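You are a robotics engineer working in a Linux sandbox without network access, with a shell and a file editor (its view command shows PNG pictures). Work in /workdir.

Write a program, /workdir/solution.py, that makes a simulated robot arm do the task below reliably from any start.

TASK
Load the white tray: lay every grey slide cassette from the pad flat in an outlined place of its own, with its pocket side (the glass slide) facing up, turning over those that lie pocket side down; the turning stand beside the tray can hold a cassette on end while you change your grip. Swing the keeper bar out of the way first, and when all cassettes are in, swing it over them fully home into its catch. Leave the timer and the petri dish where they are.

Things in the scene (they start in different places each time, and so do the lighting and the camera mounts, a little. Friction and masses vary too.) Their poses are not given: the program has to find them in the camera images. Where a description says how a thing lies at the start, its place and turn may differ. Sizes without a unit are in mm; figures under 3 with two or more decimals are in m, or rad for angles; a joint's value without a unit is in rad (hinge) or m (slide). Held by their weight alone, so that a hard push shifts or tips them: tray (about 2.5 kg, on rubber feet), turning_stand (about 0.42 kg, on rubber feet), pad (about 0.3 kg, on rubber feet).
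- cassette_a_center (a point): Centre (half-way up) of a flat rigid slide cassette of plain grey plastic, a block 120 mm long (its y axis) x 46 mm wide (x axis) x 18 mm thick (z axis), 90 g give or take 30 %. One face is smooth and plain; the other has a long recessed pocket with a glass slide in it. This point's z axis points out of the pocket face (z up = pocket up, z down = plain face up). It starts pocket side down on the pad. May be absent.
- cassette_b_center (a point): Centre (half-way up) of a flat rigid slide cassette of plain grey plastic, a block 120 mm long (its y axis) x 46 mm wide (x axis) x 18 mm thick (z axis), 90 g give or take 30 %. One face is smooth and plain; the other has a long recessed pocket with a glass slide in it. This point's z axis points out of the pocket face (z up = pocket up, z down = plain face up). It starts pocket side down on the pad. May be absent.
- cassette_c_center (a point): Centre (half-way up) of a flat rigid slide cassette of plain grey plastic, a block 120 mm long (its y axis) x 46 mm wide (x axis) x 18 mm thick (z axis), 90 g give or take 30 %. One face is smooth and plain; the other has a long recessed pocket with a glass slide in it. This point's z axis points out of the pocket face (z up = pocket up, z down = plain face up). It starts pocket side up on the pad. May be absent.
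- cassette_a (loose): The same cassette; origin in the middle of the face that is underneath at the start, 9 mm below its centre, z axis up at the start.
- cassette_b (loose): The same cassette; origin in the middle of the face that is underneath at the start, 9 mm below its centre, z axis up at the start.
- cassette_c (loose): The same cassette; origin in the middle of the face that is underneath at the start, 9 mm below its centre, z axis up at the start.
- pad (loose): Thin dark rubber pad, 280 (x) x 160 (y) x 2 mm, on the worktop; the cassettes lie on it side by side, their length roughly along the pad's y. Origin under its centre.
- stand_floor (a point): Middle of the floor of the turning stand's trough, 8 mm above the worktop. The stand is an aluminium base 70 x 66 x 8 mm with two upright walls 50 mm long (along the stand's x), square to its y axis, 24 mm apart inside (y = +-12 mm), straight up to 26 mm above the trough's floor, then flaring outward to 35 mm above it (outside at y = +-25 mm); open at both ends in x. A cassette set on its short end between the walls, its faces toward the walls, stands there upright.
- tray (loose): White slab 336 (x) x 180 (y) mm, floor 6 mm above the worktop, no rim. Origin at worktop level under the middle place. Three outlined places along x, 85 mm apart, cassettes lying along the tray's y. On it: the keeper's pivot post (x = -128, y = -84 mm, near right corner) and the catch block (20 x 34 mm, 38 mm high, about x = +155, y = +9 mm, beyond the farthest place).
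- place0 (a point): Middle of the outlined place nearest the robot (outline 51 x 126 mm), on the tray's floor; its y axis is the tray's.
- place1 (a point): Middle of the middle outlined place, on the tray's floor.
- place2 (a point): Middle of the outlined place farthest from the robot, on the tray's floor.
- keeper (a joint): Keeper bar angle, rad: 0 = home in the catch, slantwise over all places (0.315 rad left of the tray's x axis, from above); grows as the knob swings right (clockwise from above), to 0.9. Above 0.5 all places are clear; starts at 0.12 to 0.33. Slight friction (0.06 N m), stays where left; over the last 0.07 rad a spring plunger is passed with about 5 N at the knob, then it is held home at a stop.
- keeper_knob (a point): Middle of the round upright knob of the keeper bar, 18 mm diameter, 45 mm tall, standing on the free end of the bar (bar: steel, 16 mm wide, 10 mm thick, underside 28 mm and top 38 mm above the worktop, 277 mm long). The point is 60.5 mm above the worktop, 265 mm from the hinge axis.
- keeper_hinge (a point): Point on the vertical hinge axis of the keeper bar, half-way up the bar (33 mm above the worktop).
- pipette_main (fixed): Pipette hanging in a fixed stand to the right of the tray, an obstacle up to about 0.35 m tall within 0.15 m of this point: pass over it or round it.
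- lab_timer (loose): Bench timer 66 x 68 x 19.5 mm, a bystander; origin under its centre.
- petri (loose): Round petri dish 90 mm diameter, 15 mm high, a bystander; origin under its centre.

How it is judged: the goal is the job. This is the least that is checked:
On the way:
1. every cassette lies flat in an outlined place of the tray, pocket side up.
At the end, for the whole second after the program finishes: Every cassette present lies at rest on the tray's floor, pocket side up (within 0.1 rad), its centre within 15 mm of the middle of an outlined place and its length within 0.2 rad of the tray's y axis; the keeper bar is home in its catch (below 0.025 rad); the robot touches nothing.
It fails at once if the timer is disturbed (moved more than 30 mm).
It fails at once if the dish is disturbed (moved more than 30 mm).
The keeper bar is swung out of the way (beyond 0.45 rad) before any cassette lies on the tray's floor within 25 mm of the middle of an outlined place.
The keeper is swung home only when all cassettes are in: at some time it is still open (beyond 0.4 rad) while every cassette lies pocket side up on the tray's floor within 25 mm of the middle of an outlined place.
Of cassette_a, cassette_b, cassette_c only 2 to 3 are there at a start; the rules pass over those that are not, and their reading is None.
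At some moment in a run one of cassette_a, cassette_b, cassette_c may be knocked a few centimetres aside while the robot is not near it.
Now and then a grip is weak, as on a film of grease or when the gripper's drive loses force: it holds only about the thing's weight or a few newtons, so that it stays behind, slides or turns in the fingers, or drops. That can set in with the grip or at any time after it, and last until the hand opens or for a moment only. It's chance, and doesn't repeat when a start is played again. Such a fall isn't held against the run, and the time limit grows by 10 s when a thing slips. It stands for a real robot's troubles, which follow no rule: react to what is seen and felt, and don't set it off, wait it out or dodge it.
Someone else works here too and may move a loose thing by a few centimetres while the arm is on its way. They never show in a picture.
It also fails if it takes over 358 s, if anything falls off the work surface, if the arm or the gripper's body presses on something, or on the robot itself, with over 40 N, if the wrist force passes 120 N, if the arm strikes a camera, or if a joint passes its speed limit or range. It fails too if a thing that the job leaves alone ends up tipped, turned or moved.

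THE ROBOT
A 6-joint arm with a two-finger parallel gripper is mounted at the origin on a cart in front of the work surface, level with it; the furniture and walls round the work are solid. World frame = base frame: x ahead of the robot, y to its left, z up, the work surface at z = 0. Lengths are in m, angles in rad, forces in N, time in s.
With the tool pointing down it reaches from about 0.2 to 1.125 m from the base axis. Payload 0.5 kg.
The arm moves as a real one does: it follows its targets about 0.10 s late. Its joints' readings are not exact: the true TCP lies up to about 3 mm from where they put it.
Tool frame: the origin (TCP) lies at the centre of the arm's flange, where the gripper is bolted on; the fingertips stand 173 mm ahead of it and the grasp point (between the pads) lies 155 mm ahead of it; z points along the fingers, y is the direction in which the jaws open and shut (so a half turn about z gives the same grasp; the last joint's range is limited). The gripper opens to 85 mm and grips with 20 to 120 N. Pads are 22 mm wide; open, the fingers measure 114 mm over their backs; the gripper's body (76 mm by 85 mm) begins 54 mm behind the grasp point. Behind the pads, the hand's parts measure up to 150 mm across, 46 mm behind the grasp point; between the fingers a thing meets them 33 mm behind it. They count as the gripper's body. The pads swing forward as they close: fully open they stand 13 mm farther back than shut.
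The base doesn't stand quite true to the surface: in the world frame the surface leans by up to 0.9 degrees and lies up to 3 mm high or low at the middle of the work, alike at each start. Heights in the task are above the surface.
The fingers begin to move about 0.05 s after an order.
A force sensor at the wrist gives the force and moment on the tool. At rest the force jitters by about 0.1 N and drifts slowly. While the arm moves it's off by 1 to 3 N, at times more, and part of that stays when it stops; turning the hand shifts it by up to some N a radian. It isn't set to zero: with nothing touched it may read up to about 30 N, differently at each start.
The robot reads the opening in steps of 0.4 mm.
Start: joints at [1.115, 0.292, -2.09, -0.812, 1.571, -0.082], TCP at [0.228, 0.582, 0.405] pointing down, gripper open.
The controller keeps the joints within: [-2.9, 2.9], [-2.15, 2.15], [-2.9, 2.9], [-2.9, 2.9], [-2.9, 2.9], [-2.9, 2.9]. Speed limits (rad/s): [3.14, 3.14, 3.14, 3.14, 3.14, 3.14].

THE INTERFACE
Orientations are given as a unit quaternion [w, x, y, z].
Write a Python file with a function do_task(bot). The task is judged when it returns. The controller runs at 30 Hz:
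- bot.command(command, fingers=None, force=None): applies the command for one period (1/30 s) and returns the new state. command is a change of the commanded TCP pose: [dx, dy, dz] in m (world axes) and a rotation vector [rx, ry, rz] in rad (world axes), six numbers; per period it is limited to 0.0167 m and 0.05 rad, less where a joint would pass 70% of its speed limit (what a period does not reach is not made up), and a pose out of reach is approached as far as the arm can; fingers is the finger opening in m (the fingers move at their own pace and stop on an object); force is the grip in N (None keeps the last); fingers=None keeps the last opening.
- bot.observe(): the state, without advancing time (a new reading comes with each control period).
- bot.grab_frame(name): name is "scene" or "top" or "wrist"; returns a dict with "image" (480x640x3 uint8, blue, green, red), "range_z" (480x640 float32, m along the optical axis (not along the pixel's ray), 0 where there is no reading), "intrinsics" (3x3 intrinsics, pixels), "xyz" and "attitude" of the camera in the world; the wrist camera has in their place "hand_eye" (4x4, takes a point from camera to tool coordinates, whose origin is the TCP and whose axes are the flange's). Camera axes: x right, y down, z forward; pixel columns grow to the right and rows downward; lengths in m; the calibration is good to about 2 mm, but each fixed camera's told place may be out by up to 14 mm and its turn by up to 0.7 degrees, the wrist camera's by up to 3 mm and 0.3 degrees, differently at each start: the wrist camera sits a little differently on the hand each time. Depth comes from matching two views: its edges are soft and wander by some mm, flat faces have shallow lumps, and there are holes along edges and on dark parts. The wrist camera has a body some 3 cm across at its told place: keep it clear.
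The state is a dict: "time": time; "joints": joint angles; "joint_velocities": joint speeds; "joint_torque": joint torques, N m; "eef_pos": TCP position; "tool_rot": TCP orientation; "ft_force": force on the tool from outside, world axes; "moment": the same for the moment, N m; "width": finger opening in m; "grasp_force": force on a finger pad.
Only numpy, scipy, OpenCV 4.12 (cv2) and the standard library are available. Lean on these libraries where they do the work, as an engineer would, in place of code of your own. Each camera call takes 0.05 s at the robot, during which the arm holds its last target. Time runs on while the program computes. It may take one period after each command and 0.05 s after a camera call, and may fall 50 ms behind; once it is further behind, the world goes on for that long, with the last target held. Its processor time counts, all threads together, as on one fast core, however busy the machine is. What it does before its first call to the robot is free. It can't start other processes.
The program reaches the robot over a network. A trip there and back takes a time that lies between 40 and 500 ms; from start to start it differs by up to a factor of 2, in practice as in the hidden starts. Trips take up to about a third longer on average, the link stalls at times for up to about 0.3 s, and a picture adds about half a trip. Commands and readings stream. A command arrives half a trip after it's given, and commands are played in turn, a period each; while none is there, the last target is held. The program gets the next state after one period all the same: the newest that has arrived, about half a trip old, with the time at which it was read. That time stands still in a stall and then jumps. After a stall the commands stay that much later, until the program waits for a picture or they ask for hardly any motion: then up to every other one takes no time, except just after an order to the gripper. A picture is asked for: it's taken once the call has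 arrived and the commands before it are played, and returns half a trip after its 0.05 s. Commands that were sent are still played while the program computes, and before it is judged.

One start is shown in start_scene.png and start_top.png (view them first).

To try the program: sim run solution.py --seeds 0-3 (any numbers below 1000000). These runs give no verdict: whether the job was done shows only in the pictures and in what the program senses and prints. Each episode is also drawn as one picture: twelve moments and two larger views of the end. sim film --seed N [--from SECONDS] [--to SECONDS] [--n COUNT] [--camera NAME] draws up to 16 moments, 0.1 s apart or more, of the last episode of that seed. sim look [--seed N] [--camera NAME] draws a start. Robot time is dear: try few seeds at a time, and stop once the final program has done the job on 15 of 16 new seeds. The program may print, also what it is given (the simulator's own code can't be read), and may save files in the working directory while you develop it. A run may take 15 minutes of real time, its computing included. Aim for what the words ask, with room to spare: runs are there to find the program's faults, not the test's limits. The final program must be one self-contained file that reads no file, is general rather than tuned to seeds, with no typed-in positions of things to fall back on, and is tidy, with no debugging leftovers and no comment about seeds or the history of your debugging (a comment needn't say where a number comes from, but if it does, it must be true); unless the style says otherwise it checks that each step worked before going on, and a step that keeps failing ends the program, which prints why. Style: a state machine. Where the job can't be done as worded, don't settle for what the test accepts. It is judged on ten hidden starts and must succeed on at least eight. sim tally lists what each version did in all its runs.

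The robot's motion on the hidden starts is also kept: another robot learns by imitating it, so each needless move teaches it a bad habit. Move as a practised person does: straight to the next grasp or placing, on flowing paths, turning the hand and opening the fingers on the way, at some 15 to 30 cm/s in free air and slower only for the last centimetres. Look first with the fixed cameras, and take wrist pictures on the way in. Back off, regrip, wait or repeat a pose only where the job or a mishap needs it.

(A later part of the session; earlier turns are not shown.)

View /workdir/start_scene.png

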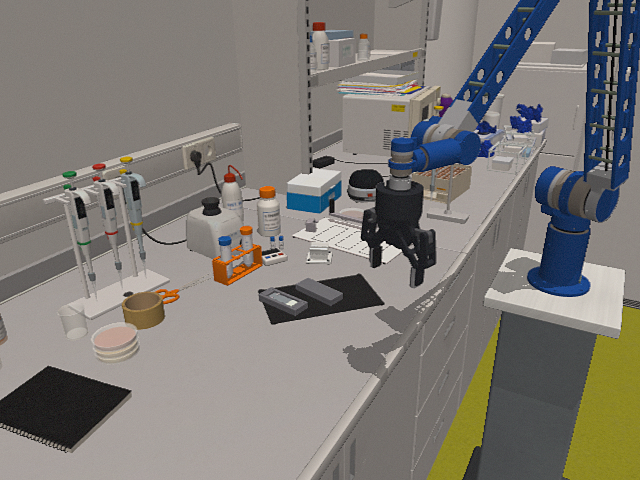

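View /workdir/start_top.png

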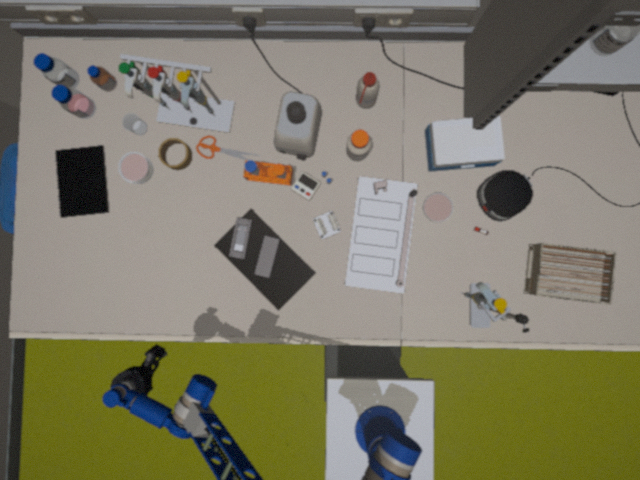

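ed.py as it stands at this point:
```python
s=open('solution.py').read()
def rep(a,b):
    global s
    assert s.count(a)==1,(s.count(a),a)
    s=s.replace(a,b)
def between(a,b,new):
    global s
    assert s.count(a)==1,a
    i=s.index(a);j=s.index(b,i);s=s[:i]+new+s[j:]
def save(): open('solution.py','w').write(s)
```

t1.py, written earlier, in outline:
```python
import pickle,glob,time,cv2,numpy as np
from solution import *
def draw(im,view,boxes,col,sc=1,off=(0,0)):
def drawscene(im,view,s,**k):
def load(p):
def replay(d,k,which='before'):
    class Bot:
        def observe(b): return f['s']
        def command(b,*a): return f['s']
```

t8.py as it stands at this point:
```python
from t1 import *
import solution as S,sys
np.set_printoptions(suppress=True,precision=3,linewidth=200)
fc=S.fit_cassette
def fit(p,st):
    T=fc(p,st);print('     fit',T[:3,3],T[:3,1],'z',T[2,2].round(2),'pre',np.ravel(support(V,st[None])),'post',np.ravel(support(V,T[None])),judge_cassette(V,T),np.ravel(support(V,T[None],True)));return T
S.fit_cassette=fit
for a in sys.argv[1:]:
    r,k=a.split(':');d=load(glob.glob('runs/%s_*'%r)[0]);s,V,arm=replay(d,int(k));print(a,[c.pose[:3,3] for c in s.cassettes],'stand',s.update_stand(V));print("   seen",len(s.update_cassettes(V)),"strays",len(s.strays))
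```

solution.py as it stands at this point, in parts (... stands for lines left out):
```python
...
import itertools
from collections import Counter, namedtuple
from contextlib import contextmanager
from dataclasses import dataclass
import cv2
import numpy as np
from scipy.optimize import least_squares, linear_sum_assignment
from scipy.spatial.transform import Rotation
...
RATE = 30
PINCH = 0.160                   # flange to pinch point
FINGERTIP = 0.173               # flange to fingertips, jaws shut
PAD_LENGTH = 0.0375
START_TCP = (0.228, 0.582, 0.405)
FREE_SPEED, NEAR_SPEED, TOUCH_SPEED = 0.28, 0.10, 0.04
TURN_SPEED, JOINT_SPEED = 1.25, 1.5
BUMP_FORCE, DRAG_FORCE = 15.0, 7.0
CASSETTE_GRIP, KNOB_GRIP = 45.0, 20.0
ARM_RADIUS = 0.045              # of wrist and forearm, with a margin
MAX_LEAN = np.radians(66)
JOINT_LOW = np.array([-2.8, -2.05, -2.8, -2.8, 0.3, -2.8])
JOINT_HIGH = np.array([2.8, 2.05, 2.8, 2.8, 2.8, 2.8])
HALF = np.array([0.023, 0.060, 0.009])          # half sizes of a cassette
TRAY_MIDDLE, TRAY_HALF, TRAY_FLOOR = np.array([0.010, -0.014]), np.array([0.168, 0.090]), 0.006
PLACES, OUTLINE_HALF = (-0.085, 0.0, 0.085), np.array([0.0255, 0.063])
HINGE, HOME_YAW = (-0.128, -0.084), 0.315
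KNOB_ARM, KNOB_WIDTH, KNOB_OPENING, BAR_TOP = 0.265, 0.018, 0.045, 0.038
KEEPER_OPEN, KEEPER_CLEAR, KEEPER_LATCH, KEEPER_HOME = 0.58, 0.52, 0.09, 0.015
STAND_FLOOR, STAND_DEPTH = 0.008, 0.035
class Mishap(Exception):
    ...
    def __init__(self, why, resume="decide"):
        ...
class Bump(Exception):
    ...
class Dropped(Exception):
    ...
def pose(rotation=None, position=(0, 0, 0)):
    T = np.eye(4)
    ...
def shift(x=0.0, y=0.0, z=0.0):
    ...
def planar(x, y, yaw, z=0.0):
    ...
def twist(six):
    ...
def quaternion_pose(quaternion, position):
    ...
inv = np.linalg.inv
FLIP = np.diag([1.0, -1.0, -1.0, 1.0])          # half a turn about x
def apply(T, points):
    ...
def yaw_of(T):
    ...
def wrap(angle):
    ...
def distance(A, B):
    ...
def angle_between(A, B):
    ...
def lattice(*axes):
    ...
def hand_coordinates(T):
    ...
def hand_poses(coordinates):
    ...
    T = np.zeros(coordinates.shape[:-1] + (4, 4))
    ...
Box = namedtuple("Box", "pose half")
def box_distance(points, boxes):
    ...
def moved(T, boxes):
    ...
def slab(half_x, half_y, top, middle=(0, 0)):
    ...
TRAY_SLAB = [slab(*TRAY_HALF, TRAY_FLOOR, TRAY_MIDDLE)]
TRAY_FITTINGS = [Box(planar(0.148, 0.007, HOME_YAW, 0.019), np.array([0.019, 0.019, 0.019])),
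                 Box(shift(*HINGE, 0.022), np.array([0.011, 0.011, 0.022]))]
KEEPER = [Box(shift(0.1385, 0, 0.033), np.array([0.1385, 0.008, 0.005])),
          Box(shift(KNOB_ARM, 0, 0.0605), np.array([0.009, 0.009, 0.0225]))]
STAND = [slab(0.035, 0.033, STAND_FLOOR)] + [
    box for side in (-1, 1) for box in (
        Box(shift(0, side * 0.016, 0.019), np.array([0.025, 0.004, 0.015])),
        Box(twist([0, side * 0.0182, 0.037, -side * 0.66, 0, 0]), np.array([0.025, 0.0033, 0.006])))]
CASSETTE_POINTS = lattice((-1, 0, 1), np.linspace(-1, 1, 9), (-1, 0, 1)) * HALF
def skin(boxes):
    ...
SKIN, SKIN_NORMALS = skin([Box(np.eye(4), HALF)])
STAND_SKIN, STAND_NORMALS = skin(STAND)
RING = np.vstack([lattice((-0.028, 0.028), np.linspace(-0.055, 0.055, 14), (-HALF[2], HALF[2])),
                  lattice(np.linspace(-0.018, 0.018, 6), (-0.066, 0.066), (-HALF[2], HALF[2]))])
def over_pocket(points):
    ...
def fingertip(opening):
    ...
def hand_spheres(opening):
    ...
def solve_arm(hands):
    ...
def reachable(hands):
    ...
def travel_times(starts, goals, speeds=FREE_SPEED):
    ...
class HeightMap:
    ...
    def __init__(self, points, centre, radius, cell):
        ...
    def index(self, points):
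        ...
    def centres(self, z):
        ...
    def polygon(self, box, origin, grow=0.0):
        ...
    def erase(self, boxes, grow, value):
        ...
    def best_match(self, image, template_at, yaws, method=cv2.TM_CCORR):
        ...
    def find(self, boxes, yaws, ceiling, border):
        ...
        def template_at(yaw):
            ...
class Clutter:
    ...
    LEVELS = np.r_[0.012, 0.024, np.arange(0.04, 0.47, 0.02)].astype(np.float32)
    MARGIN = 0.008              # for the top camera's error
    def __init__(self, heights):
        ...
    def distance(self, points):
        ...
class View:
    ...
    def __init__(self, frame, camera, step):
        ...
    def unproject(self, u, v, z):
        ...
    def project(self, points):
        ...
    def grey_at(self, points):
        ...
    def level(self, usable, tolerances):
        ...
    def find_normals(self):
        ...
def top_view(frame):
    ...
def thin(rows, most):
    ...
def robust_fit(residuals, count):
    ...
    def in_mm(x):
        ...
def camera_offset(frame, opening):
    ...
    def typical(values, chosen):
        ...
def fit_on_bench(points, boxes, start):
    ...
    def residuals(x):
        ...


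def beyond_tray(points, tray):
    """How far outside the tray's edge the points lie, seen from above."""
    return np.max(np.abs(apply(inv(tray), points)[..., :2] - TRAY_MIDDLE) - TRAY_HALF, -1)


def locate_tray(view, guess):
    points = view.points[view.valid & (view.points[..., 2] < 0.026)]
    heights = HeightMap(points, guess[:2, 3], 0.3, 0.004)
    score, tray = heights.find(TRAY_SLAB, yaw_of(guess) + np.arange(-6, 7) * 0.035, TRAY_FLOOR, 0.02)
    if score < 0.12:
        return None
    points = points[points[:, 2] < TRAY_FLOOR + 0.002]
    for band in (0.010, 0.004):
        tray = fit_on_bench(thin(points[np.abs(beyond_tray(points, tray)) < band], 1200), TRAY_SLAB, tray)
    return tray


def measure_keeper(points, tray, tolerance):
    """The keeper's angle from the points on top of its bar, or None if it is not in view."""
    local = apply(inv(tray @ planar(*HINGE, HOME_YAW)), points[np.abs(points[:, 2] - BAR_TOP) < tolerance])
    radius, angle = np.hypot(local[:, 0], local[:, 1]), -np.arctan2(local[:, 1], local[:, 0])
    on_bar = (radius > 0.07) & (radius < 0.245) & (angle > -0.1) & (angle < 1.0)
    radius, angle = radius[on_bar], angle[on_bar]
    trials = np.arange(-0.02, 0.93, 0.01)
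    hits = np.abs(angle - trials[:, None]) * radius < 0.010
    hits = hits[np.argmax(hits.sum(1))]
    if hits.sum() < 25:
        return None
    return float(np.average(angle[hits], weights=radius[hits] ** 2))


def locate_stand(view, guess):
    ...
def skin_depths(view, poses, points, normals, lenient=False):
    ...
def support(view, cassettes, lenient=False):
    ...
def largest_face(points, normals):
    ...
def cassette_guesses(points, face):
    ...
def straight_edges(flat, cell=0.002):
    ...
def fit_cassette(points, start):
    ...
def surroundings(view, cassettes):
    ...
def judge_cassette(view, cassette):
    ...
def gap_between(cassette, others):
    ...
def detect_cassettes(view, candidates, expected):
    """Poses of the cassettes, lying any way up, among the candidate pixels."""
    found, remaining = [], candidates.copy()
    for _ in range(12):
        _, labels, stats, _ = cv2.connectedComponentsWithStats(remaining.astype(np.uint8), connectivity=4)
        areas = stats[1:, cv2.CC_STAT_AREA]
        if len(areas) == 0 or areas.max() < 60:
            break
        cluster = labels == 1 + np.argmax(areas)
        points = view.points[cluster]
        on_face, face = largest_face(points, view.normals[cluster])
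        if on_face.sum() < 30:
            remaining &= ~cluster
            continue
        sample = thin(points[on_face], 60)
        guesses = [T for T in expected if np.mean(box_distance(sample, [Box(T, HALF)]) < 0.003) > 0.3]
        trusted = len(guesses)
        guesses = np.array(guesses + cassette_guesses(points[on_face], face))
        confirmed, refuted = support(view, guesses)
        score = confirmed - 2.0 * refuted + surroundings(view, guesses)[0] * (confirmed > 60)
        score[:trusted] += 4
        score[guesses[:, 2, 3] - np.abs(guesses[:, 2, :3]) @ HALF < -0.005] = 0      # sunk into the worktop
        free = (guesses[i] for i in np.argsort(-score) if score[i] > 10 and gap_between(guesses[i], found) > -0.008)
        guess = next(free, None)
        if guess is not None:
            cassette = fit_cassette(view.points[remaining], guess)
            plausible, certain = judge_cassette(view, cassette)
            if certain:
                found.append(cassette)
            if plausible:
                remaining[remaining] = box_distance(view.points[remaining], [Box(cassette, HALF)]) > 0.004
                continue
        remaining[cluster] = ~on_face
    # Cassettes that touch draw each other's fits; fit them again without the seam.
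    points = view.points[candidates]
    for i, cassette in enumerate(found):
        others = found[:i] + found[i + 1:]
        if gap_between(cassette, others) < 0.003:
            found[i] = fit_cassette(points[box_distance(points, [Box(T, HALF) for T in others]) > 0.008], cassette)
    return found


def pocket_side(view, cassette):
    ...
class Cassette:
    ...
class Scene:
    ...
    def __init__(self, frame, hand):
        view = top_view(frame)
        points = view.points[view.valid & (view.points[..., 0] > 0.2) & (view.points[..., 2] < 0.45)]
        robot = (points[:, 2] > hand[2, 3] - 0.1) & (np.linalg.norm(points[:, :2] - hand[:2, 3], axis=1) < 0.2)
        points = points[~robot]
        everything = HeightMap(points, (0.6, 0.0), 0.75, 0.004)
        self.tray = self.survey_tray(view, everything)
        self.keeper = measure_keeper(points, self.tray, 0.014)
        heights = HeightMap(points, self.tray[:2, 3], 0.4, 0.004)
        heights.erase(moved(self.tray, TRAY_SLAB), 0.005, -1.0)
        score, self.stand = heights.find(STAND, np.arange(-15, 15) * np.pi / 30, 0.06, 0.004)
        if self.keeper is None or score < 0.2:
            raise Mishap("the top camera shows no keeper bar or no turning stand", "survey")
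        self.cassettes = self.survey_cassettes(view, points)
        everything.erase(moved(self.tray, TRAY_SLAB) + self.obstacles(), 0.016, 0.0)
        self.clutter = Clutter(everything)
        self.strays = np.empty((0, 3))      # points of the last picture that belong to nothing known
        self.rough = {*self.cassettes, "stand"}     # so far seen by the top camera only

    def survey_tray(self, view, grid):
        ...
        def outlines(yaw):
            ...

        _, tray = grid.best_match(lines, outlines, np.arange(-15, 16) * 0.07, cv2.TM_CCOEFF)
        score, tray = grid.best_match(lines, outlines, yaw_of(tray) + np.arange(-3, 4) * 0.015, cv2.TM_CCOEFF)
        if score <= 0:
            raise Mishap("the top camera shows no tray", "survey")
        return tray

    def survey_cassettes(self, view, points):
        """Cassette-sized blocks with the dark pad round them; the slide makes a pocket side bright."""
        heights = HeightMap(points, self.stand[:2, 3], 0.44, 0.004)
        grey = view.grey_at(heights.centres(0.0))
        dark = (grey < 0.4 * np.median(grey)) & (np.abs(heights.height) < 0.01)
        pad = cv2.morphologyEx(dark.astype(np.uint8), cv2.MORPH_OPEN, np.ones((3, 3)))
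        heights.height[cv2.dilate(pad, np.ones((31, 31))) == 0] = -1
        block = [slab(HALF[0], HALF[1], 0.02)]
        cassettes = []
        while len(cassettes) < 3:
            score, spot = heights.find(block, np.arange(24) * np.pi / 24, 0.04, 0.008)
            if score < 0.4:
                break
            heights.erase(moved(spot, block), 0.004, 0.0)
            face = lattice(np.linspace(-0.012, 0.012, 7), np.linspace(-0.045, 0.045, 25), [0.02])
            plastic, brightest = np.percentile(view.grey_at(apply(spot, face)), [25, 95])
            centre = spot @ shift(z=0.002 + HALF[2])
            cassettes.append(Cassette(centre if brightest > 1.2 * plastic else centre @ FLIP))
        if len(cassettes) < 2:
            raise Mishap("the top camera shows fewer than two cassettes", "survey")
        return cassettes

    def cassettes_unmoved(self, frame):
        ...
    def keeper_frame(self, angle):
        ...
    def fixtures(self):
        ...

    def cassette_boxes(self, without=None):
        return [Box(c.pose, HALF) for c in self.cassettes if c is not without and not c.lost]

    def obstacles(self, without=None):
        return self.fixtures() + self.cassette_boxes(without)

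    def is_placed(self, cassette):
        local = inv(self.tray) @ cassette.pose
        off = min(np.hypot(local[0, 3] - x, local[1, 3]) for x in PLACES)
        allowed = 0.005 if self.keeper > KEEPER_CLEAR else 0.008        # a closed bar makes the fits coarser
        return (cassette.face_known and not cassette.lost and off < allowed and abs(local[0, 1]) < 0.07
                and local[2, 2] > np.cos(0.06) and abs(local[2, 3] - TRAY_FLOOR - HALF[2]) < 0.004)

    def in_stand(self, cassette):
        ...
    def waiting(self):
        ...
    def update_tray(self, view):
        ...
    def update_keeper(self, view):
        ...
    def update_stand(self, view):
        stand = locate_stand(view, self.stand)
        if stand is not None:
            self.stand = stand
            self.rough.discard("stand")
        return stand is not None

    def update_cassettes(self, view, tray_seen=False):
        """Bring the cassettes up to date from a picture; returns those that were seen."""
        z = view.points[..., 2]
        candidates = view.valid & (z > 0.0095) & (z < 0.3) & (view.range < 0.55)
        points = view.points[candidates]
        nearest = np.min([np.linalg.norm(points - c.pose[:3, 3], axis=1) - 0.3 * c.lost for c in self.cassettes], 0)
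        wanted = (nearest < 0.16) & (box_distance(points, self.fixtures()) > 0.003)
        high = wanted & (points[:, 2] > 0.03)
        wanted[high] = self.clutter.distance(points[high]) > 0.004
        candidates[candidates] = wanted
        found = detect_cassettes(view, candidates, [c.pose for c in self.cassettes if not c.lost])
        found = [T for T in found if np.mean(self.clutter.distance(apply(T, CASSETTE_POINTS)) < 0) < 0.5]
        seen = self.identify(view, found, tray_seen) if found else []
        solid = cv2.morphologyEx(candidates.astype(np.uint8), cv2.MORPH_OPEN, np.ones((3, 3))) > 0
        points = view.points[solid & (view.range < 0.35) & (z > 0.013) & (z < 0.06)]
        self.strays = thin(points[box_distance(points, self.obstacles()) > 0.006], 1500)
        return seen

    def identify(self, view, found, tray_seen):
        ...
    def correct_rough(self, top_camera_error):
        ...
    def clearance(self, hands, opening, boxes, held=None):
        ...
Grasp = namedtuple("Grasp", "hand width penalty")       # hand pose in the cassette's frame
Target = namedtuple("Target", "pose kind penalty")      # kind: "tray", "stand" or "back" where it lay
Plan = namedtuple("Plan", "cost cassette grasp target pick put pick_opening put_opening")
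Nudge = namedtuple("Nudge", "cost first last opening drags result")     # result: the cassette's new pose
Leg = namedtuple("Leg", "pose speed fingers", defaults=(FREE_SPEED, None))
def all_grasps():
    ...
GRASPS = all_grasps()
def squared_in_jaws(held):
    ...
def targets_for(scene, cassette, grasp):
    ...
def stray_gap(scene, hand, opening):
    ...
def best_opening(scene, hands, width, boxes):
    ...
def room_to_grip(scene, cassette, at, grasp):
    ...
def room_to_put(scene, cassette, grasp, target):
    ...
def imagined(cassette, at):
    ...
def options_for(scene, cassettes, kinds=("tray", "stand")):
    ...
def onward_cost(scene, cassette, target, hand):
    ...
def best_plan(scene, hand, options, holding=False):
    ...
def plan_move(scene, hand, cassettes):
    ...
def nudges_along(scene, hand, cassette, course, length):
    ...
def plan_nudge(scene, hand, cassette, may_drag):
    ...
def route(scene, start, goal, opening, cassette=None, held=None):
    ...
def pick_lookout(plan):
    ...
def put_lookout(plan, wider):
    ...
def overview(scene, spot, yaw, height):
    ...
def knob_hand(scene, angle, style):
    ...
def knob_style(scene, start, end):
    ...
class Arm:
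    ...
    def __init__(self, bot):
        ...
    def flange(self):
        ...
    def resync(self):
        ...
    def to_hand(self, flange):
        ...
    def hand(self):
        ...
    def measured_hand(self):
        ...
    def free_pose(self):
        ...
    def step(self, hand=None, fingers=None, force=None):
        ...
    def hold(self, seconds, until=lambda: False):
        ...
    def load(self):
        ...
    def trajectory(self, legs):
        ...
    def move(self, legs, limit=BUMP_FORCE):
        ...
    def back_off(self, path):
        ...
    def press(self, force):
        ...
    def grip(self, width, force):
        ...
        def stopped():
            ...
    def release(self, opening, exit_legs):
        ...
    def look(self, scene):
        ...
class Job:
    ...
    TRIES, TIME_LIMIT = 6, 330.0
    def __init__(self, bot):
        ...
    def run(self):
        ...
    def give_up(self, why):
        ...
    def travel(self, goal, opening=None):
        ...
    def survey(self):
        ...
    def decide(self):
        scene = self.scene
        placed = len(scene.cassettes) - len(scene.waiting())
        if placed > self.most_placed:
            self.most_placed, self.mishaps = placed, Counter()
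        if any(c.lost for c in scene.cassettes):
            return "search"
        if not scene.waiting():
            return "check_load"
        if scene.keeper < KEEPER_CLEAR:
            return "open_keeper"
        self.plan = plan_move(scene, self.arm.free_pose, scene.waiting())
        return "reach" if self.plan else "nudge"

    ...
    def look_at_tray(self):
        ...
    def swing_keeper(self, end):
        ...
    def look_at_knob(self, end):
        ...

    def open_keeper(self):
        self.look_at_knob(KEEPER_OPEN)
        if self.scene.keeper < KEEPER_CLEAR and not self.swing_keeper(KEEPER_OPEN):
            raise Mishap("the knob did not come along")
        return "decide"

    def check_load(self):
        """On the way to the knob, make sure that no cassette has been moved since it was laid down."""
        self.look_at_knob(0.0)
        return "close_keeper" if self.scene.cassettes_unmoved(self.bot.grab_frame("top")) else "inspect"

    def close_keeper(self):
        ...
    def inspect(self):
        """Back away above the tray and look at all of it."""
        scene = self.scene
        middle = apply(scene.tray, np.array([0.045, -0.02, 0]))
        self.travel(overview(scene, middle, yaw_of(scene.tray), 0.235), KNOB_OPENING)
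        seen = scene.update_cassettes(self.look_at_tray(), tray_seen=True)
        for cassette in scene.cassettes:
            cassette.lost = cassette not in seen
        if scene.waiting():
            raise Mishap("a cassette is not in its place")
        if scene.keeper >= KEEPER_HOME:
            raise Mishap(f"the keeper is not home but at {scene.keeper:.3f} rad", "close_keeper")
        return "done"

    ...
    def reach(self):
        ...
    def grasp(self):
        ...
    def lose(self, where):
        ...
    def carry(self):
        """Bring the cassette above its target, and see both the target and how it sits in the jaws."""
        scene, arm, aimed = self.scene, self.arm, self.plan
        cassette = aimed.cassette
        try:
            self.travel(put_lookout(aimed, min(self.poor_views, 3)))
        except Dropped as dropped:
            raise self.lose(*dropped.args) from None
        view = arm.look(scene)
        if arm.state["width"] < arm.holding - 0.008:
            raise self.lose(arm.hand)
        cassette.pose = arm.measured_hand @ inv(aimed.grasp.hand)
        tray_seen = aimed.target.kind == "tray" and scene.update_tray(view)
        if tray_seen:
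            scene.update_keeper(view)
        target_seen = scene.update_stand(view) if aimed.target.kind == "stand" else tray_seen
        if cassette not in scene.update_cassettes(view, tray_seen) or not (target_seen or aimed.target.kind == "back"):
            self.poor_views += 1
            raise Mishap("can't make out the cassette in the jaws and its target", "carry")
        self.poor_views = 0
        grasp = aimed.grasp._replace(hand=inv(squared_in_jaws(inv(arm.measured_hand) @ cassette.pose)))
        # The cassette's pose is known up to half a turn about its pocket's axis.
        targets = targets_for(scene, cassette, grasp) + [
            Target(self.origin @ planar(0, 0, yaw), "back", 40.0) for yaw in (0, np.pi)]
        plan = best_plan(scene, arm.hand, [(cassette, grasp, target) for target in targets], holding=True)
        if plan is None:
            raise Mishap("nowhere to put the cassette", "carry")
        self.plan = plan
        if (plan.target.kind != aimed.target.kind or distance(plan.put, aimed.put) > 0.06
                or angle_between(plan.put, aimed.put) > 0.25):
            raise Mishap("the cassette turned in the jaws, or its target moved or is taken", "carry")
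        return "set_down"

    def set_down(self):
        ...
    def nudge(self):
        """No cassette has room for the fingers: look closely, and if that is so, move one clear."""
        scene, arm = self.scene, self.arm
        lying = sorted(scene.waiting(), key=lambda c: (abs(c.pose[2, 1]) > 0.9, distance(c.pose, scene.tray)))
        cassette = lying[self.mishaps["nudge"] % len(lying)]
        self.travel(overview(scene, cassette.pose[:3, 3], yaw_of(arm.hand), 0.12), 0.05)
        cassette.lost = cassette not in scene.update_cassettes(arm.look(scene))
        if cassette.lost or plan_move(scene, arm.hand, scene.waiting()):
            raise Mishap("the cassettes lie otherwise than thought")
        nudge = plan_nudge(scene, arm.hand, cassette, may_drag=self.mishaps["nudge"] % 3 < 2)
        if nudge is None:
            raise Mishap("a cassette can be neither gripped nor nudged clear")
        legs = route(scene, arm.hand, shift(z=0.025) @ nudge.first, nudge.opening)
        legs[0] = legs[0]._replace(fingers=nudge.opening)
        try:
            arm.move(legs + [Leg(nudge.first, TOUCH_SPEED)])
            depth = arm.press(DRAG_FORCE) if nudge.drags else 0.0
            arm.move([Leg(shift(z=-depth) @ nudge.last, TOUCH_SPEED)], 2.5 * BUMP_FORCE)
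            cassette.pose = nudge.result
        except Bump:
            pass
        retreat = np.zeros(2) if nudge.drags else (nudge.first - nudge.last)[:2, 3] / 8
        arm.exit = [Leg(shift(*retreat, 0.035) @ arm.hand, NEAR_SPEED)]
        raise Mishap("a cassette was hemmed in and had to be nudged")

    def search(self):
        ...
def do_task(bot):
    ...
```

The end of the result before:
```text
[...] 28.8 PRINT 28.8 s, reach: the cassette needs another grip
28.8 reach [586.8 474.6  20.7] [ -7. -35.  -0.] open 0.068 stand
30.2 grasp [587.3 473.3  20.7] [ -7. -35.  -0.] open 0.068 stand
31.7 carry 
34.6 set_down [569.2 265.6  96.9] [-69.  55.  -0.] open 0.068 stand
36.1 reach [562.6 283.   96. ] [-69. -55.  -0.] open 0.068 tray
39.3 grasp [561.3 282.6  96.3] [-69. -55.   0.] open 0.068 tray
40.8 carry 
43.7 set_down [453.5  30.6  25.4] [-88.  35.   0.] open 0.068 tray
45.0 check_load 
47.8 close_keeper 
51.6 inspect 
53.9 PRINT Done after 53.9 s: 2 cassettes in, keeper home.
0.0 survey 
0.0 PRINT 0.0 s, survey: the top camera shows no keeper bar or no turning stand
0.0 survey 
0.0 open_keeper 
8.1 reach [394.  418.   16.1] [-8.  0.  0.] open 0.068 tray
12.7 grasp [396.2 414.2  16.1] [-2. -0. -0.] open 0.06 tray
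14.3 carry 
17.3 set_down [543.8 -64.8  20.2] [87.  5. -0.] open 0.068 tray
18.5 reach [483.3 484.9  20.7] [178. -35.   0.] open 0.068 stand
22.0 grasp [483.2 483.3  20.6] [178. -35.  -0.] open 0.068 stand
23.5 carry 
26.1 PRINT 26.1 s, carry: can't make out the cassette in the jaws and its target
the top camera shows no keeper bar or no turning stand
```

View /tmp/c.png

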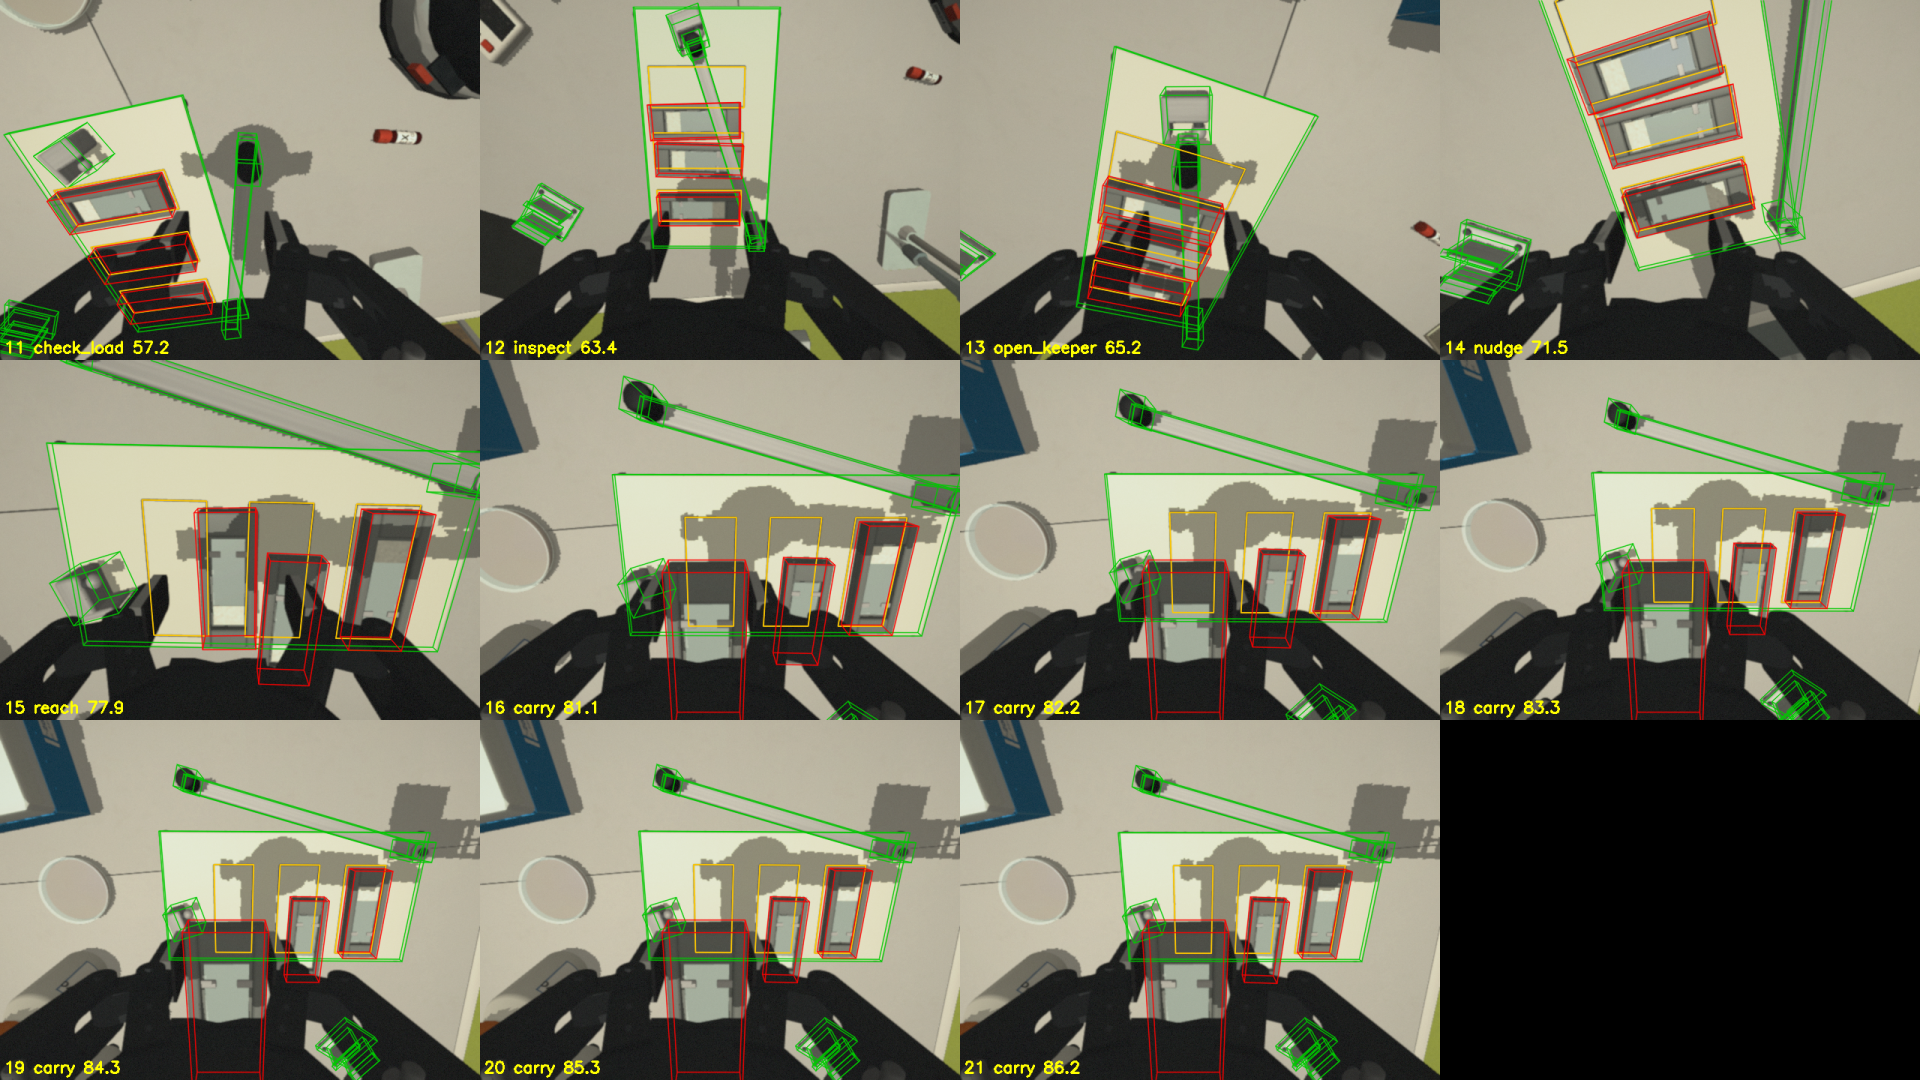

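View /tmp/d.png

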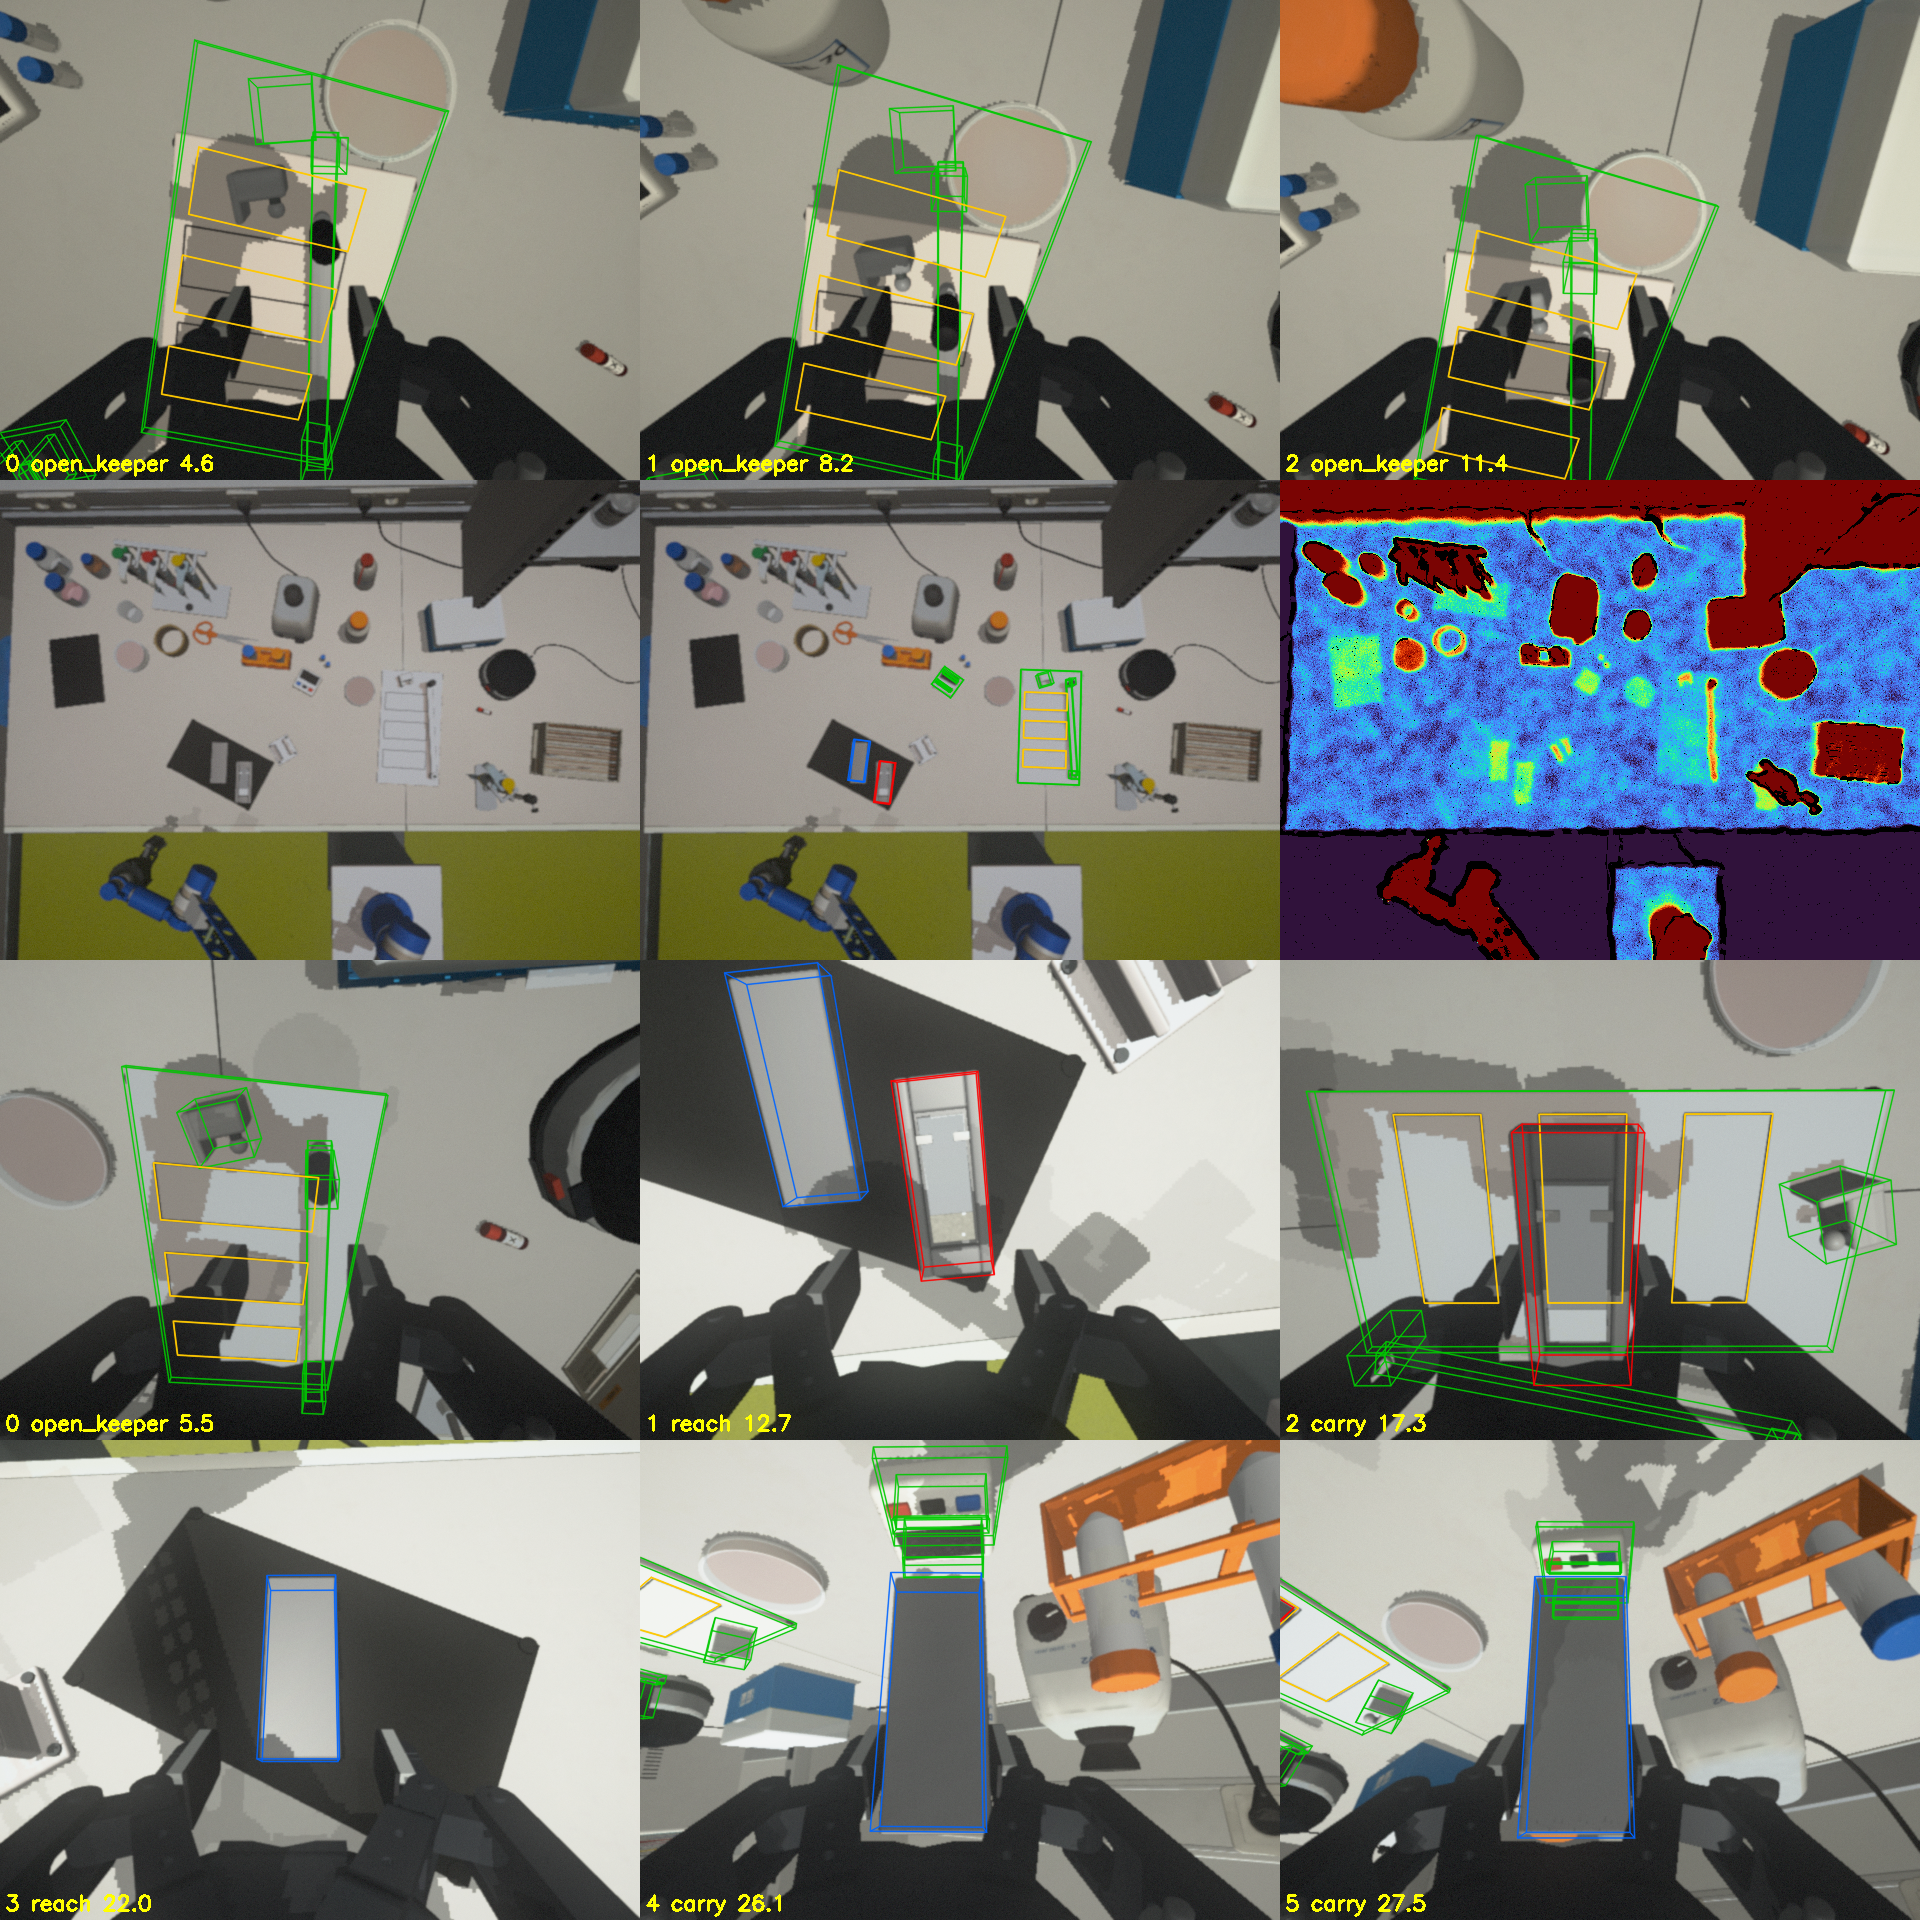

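```bash
cd /workdir; python3 - <<'E'
from ed import *
between("def locate_tray(","def measure_keeper",'''def locate_tray(view, guess):
    """The tray's pose from the low step round its slab, or None if the picture doesn't bear it out."""
    points = view.points[view.valid & (view.points[..., 2] < TRAY_FLOOR + 0.0025)]
    heights = HeightMap(points, guess[:2, 3], 0.3, 0.004)
    score, tray = heights.find(TRAY_SLAB, yaw_of(guess) + np.arange(-6, 7) * 0.035, TRAY_FLOOR, 0.02)
    if score < 0.08:
        return None
    for band in (0.010, 0.004):
        tray = fit_on_bench(thin(points[np.abs(beyond_tray(points, tray)) < band], 1200), TRAY_SLAB, tray)
    beyond, raised = beyond_tray(points, tray), points[:, 2] > TRAY_FLOOR / 2
    inside, outside = raised[np.abs(beyond + 0.008) < 0.005], raised[np.abs(beyond - 0.008) < 0.005]
    return tray if min(len(inside), len(outside)) > 100 and inside.mean() > 0.9 and outside.mean() < 0.2 else None


''')
between("        heights = HeightMap(points, self.tray[:2, 3], 0.4, 0.004)","        self.cassettes = self.survey_cassettes","""        if self.keeper is None:
            raise Mishap("the top camera shows no keeper bar", "survey")
        self.stand = self.survey_stand(points)
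""")
rep("    def survey_cassettes(",'''    def survey_stand(self, points):
        """The best match to the stand's shape that has a trough between two walls."""
        heights = HeightMap(points, self.tray[:2, 3], 0.56, 0.004)
        heights.erase(moved(self.tray, TRAY_SLAB), 0.005, -1.0)
        for _ in range(4):
            score, stand = heights.find(STAND, np.arange(-12, 12) * np.pi / 24, 0.06, 0.004)
            local = apply(inv(stand), points)
            right, trough, left = (np.median(np.r_[local[(np.abs(local[:, :2] - (0, y)) < (0.018, 0.005)).all(1), 2], 0])
                                   for y in (-0.018, 0, 0.018))
            if score > 0.15 and min(left, right) > max(trough + 0.006, 0.022):
                return stand
            heights.erase(moved(stand, STAND[:1]), 0.0, 0.0)
        raise Mishap("the top camera shows no turning stand", "survey")

    def survey_cassettes(''')
rep("""        guess = next(free, None)
        if guess is not None:
            cassette = fit_cassette(view.points[remaining], guess)
            plausible, certain = judge_cassette(view, cassette)
            if certain:""","""        chosen = next(free, None)
        if chosen is not None:
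            cassette = fit_cassette(view.points[remaining], guesses[chosen])
            plausible, certain = judge_cassette(view, cassette)
            if certain or (plausible and chosen < trusted and confirmed[chosen] > 30):""")
rep("free = (guesses[i] for i in","free = (i for i in")
rep("def update_cassettes(self, view, tray_seen=False):","def update_cassettes(self, view, tray_seen=False, also_expected=()):")
rep("found = detect_cassettes(view, candidates, [c.pose for c in self.cassettes if not c.lost])","found = detect_cassettes(view, candidates, [c.pose for c in self.cassettes if not c.lost] + list(also_expected))")
rep("""        if cassette not in scene.update_cassettes(view, tray_seen) or not (target_seen or aimed.target.kind == "back"):""","""        swung = [arm.measured_hand @ twist([0, 0, 0, 0, angle, 0]) @ inv(aimed.grasp.hand)
                 for angle in np.arange(-1.6, 1.7, 0.1)]
        held_seen = cassette in scene.update_cassettes(view, tray_seen, swung)
        if not (held_seen and (target_seen or aimed.target.kind == "back")):""")
between("        lying = sorted(scene.waiting()","        self.travel(overview(scene, cassette.pose","""        waiting = sorted(scene.waiting(), key=lambda c: (not scene.is_crowded(c), -scene.off_place(c)))
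        cassette = waiting[self.mishaps["nudge"] // 2 % len(waiting)]
""")
rep("""        off = min(np.hypot(local[0, 3] - x, local[1, 3]) for x in PLACES)
""","")
rep("not cassette.lost and off < allowed and abs(local[0, 1]) < 0.07\n                and","not cassette.lost and self.off_place(cassette) < allowed\n                and abs(local[0, 1]) < 0.07 and")
rep("local[2, 2] > np.cos(0.06) and abs(local[2, 3]","local[2, 2] > np.cos(0.06)\n                and abs(local[2, 3]")
rep("    def is_placed(self",'''    def off_place(self, cassette):
        x, y, _ = apply(inv(self.tray), cassette.pose[:3, 3])
        return min(np.hypot(x - place, y) for place in PLACES)

    def is_crowded(self, cassette):
        lying = abs(cassette.pose[2, 1]) < 0.9
        return lying and box_distance(apply(cassette.pose, CASSETTE_POINTS), self.obstacles(cassette)).min() < 0.022

    def is_placed(self''')
rep('raise Mishap(f"the keeper is not home but at {scene.keeper:.3f} rad"','raise Mishap(f"the cassettes are in, the keeper still stands at {scene.keeper:.3f} rad"')
save()
E
cat > t12.py <<'E'
from t1 import *
import solution as S
np.set_printoptions(suppress=True,precision=3,linewidth=200)
fo=HeightMap.find;log=[]
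def f(s,b,*a):
    r=fo(s,b,*a);log.append((round(r[0],2),r[1][:2,3].round(3).tolist(),round(float(yaw_of(r[1])),2)));return r
HeightMap.find=f
for r in range(5,22):
    d=load(glob.glob('runs/%s_*'%r)[0]);T=[x for x in d['frames'] if x['name']=='top'];log.clear();t=time.time()
    s=Scene(T[0],hand_poses([.228,.582,.245,1.197,0,0]));print(r,'%.2f'%(time.time()-t),[l[0] for l in log],s.tray[:2,3],s.stand[:2,3],len(s.cassettes))
    for f_ in T:
        if f_['state']!='check_load': continue
        sh=[x for x in d['shots'] if x['time']<=f_['s']['time']][-1]['after'];s.tray=sh['tray'];s.cassettes=[Cassette(*c) for c in sh['cassettes']];log.clear()
        print('     check',s.cassettes_unmoved(f_),[(l[0],((l[1]-c.pose[:2,3])*1e3).round().tolist(),round(float(wrap(l[2]-yaw_of(c.pose))),2)) for l,c in zip(log,s.cassettes)])
E
OMP_NUM_THREADS=1 python3 t12.py
cat > t13.py <<'E'
from t1 import *
np.set_printoptions(suppress=True,precision=3,linewidth=200)
import sys
n=0
for r in sys.argv[1:]:
    d=load(glob.glob('runs/%s_*'%r)[0])
    for k,sh in enumerate(d['shots']):
        if np.allclose(sh['before']['tray'],sh['after']['tray']): continue
        s,v,arm=replay(d,k);ok=s.update_tray(v);e=distance(s.tray,sh['after']['tray']);n+=1
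        if not ok or e>.0012: print(r,k,d['frames'][sh['i']]['state'],ok,round(e*1e3,1))
print(n)
E
sed -i 's/^def replay(d,k,which=.before.):/_S={}\ndef replay(d,k,which="before"):/; s/    s=Scene(\[x for x in d\[.frames.\] if x\[.name.\]==.top.\]\[0\],hand_poses(\[.228,.582,.245,1.197,0,0\]));/    s=d.get("S") or Scene([x for x in d["frames"] if x["name"]=="top"][0],hand_poses([.228,.582,.245,1.197,0,0]));d["S"]=s;/' t1.py; OMP_NUM_THREADS=1 python3 t13.py $(seq 12 21); python3 t8.py 21:16
```

```text
5 0.88 [0.41, 0.71, 0.7, 0.08] [ 0.562 -0.03 ] [0.446 0.13 ] 2
6 0.91 [0.59, 0.62, 0.6, 0.11] [0.534 0.038] [0.466 0.19 ] 2
7 0.87 [0.46, 0.68, 0.6, 0.01] [0.53  0.054] [0.542 0.238] 2
8 0.94 [0.45, 0.66, 0.62, 0.06] [0.522 0.05 ] [0.562 0.238] 2
9 0.93 [0.49, 0.62, 0.61, 0.09] [0.522 0.05 ] [0.562 0.238] 2
     check False [(0.58, [0.0, -0.0], 0.0), (0.5, [12.0, 48.0], 0.0)]
     check True [(0.62, [4.0, -0.0], -0.0), (0.56, [-0.0, 0.0], 0.0)]
10 0.91 [0.49, 0.63, 0.55, 0.19] [0.522 0.046] [0.45  0.238] 2
     check True [(0.66, [-0.0, -4.0], 0.0), (0.64, [0.0, -4.0], -0.0)]
11 0.94 [0.52, 0.67, 0.59, 0.14] [ 0.562 -0.07 ] [0.426 0.21 ] 2
     check False [(0.27, [-40.0, -16.0], -0.0)]
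12 0.96 [0.4, 0.69, 0.64, 0.54] [0.538 0.054] [0.458 0.214] 3
     check True [(0.65, [12.0, 12.0], 0.0), (0.63, [12.0, 4.0], -0.0), (0.62, [12.0, 12.0], 0.0)]
13 0.90 [0.52, 0.67, 0.59, 0.14] [ 0.562 -0.07 ] [0.426 0.21 ] 2
     check False [(0.22, [-40.0, -16.0], -0.25)]
     check True [(0.66, [12.0, 0.0], -0.0), (0.64, [8.0, 4.0], 0.0)]
14 0.90 [0.52, 0.69, 0.63, 0.07] [0.542 0.07 ] [0.498 0.218] 2
     check True [(0.68, [12.0, 16.0], -0.0), (0.61, [12.0, 12.0], 0.0)]
15 0.90 [0.54, 0.71, 0.67, 0.12] [0.538 0.066] [0.566 0.29 ] 2
     check True [(0.68, [-0.0, 20.0], -0.0), (0.6, [0.0, 16.0], 0.0)]
16 0.88 [0.5, 0.68, 0.64, 0.62] [0.514 0.054] [0.546 0.218] 3
     check True [(0.7, [-12.0, 4.0], 0.0), (0.73, [-12.0, 4.0], 0.0), (0.63, [-16.0, 4.0], 0.0)]
17 0.89 [0.6, 0.67, 0.54, 0.0] [0.542 0.022] [0.394 0.186] 2
     check False [(0.58, [24.0, 12.0], -0.0), (0.28, [-48.0, 8.0], 0.25)]
18 0.93 [0.53, 0.64, 0.63, 0.11] [0.542 0.078] [0.558 0.238] 2
     check True [(0.7, [0.0, 12.0], 0.0), (0.69, [0.0, 16.0], -0.0)]
19 0.91 [0.47, 0.57, 0.56, 0.1] [ 0.546 -0.058] [0.49  0.306] 2
20 0.91 [0.5, 0.68, 0.62, 0.58] [0.526 0.046] [0.49  0.214] 3
     check False [(0.6, [20.0, -4.0], 0.0), (0.47, [16.0, -4.0], 0.0), (-0.08, [4.0, -36.0], 0.25)]
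21 0.93 [0.52, 0.69, 0.54, 0.48] [0.514 0.018] [0.434 0.258] 3
     check True [(0.65, [-12.0, 12.0], -0.0), (0.68, [-12.0, 12.0], -0.0), (0.6, [-12.0, 8.0], -0.0)]
13 13 carry True 1.6
17 0 open_keeper True 55.8
17 1 open_keeper True 91.8
17 2 open_keeper True 80.2
17 10 check_load True 59.0
20 12 check_load True 59.4
21 10 carry True 1.4
75
21:16 [array([0.57 , 0.006, 0.015]), array([0.519, 0.048, 0.015]), array([0.442, 0.015, 0.015])] stand False
     fit [0.613 0.    0.12 ] [-0.077 -0.997  0.004] z 1.0 pre [87 10] post [84 10] (True, np.False_) [94  0]
     fit [0.442 0.016 0.015] [-0.093 -0.996  0.   ] z 1.0 pre [206   9] post [205   5] (True, np.True_) [204   0]
     fit [0.519 0.048 0.015] [0.109 0.994 0.001] z 1.0 pre [115   0] post [115   0] (True, np.True_) [111   0]
   seen 2 strays 1
```

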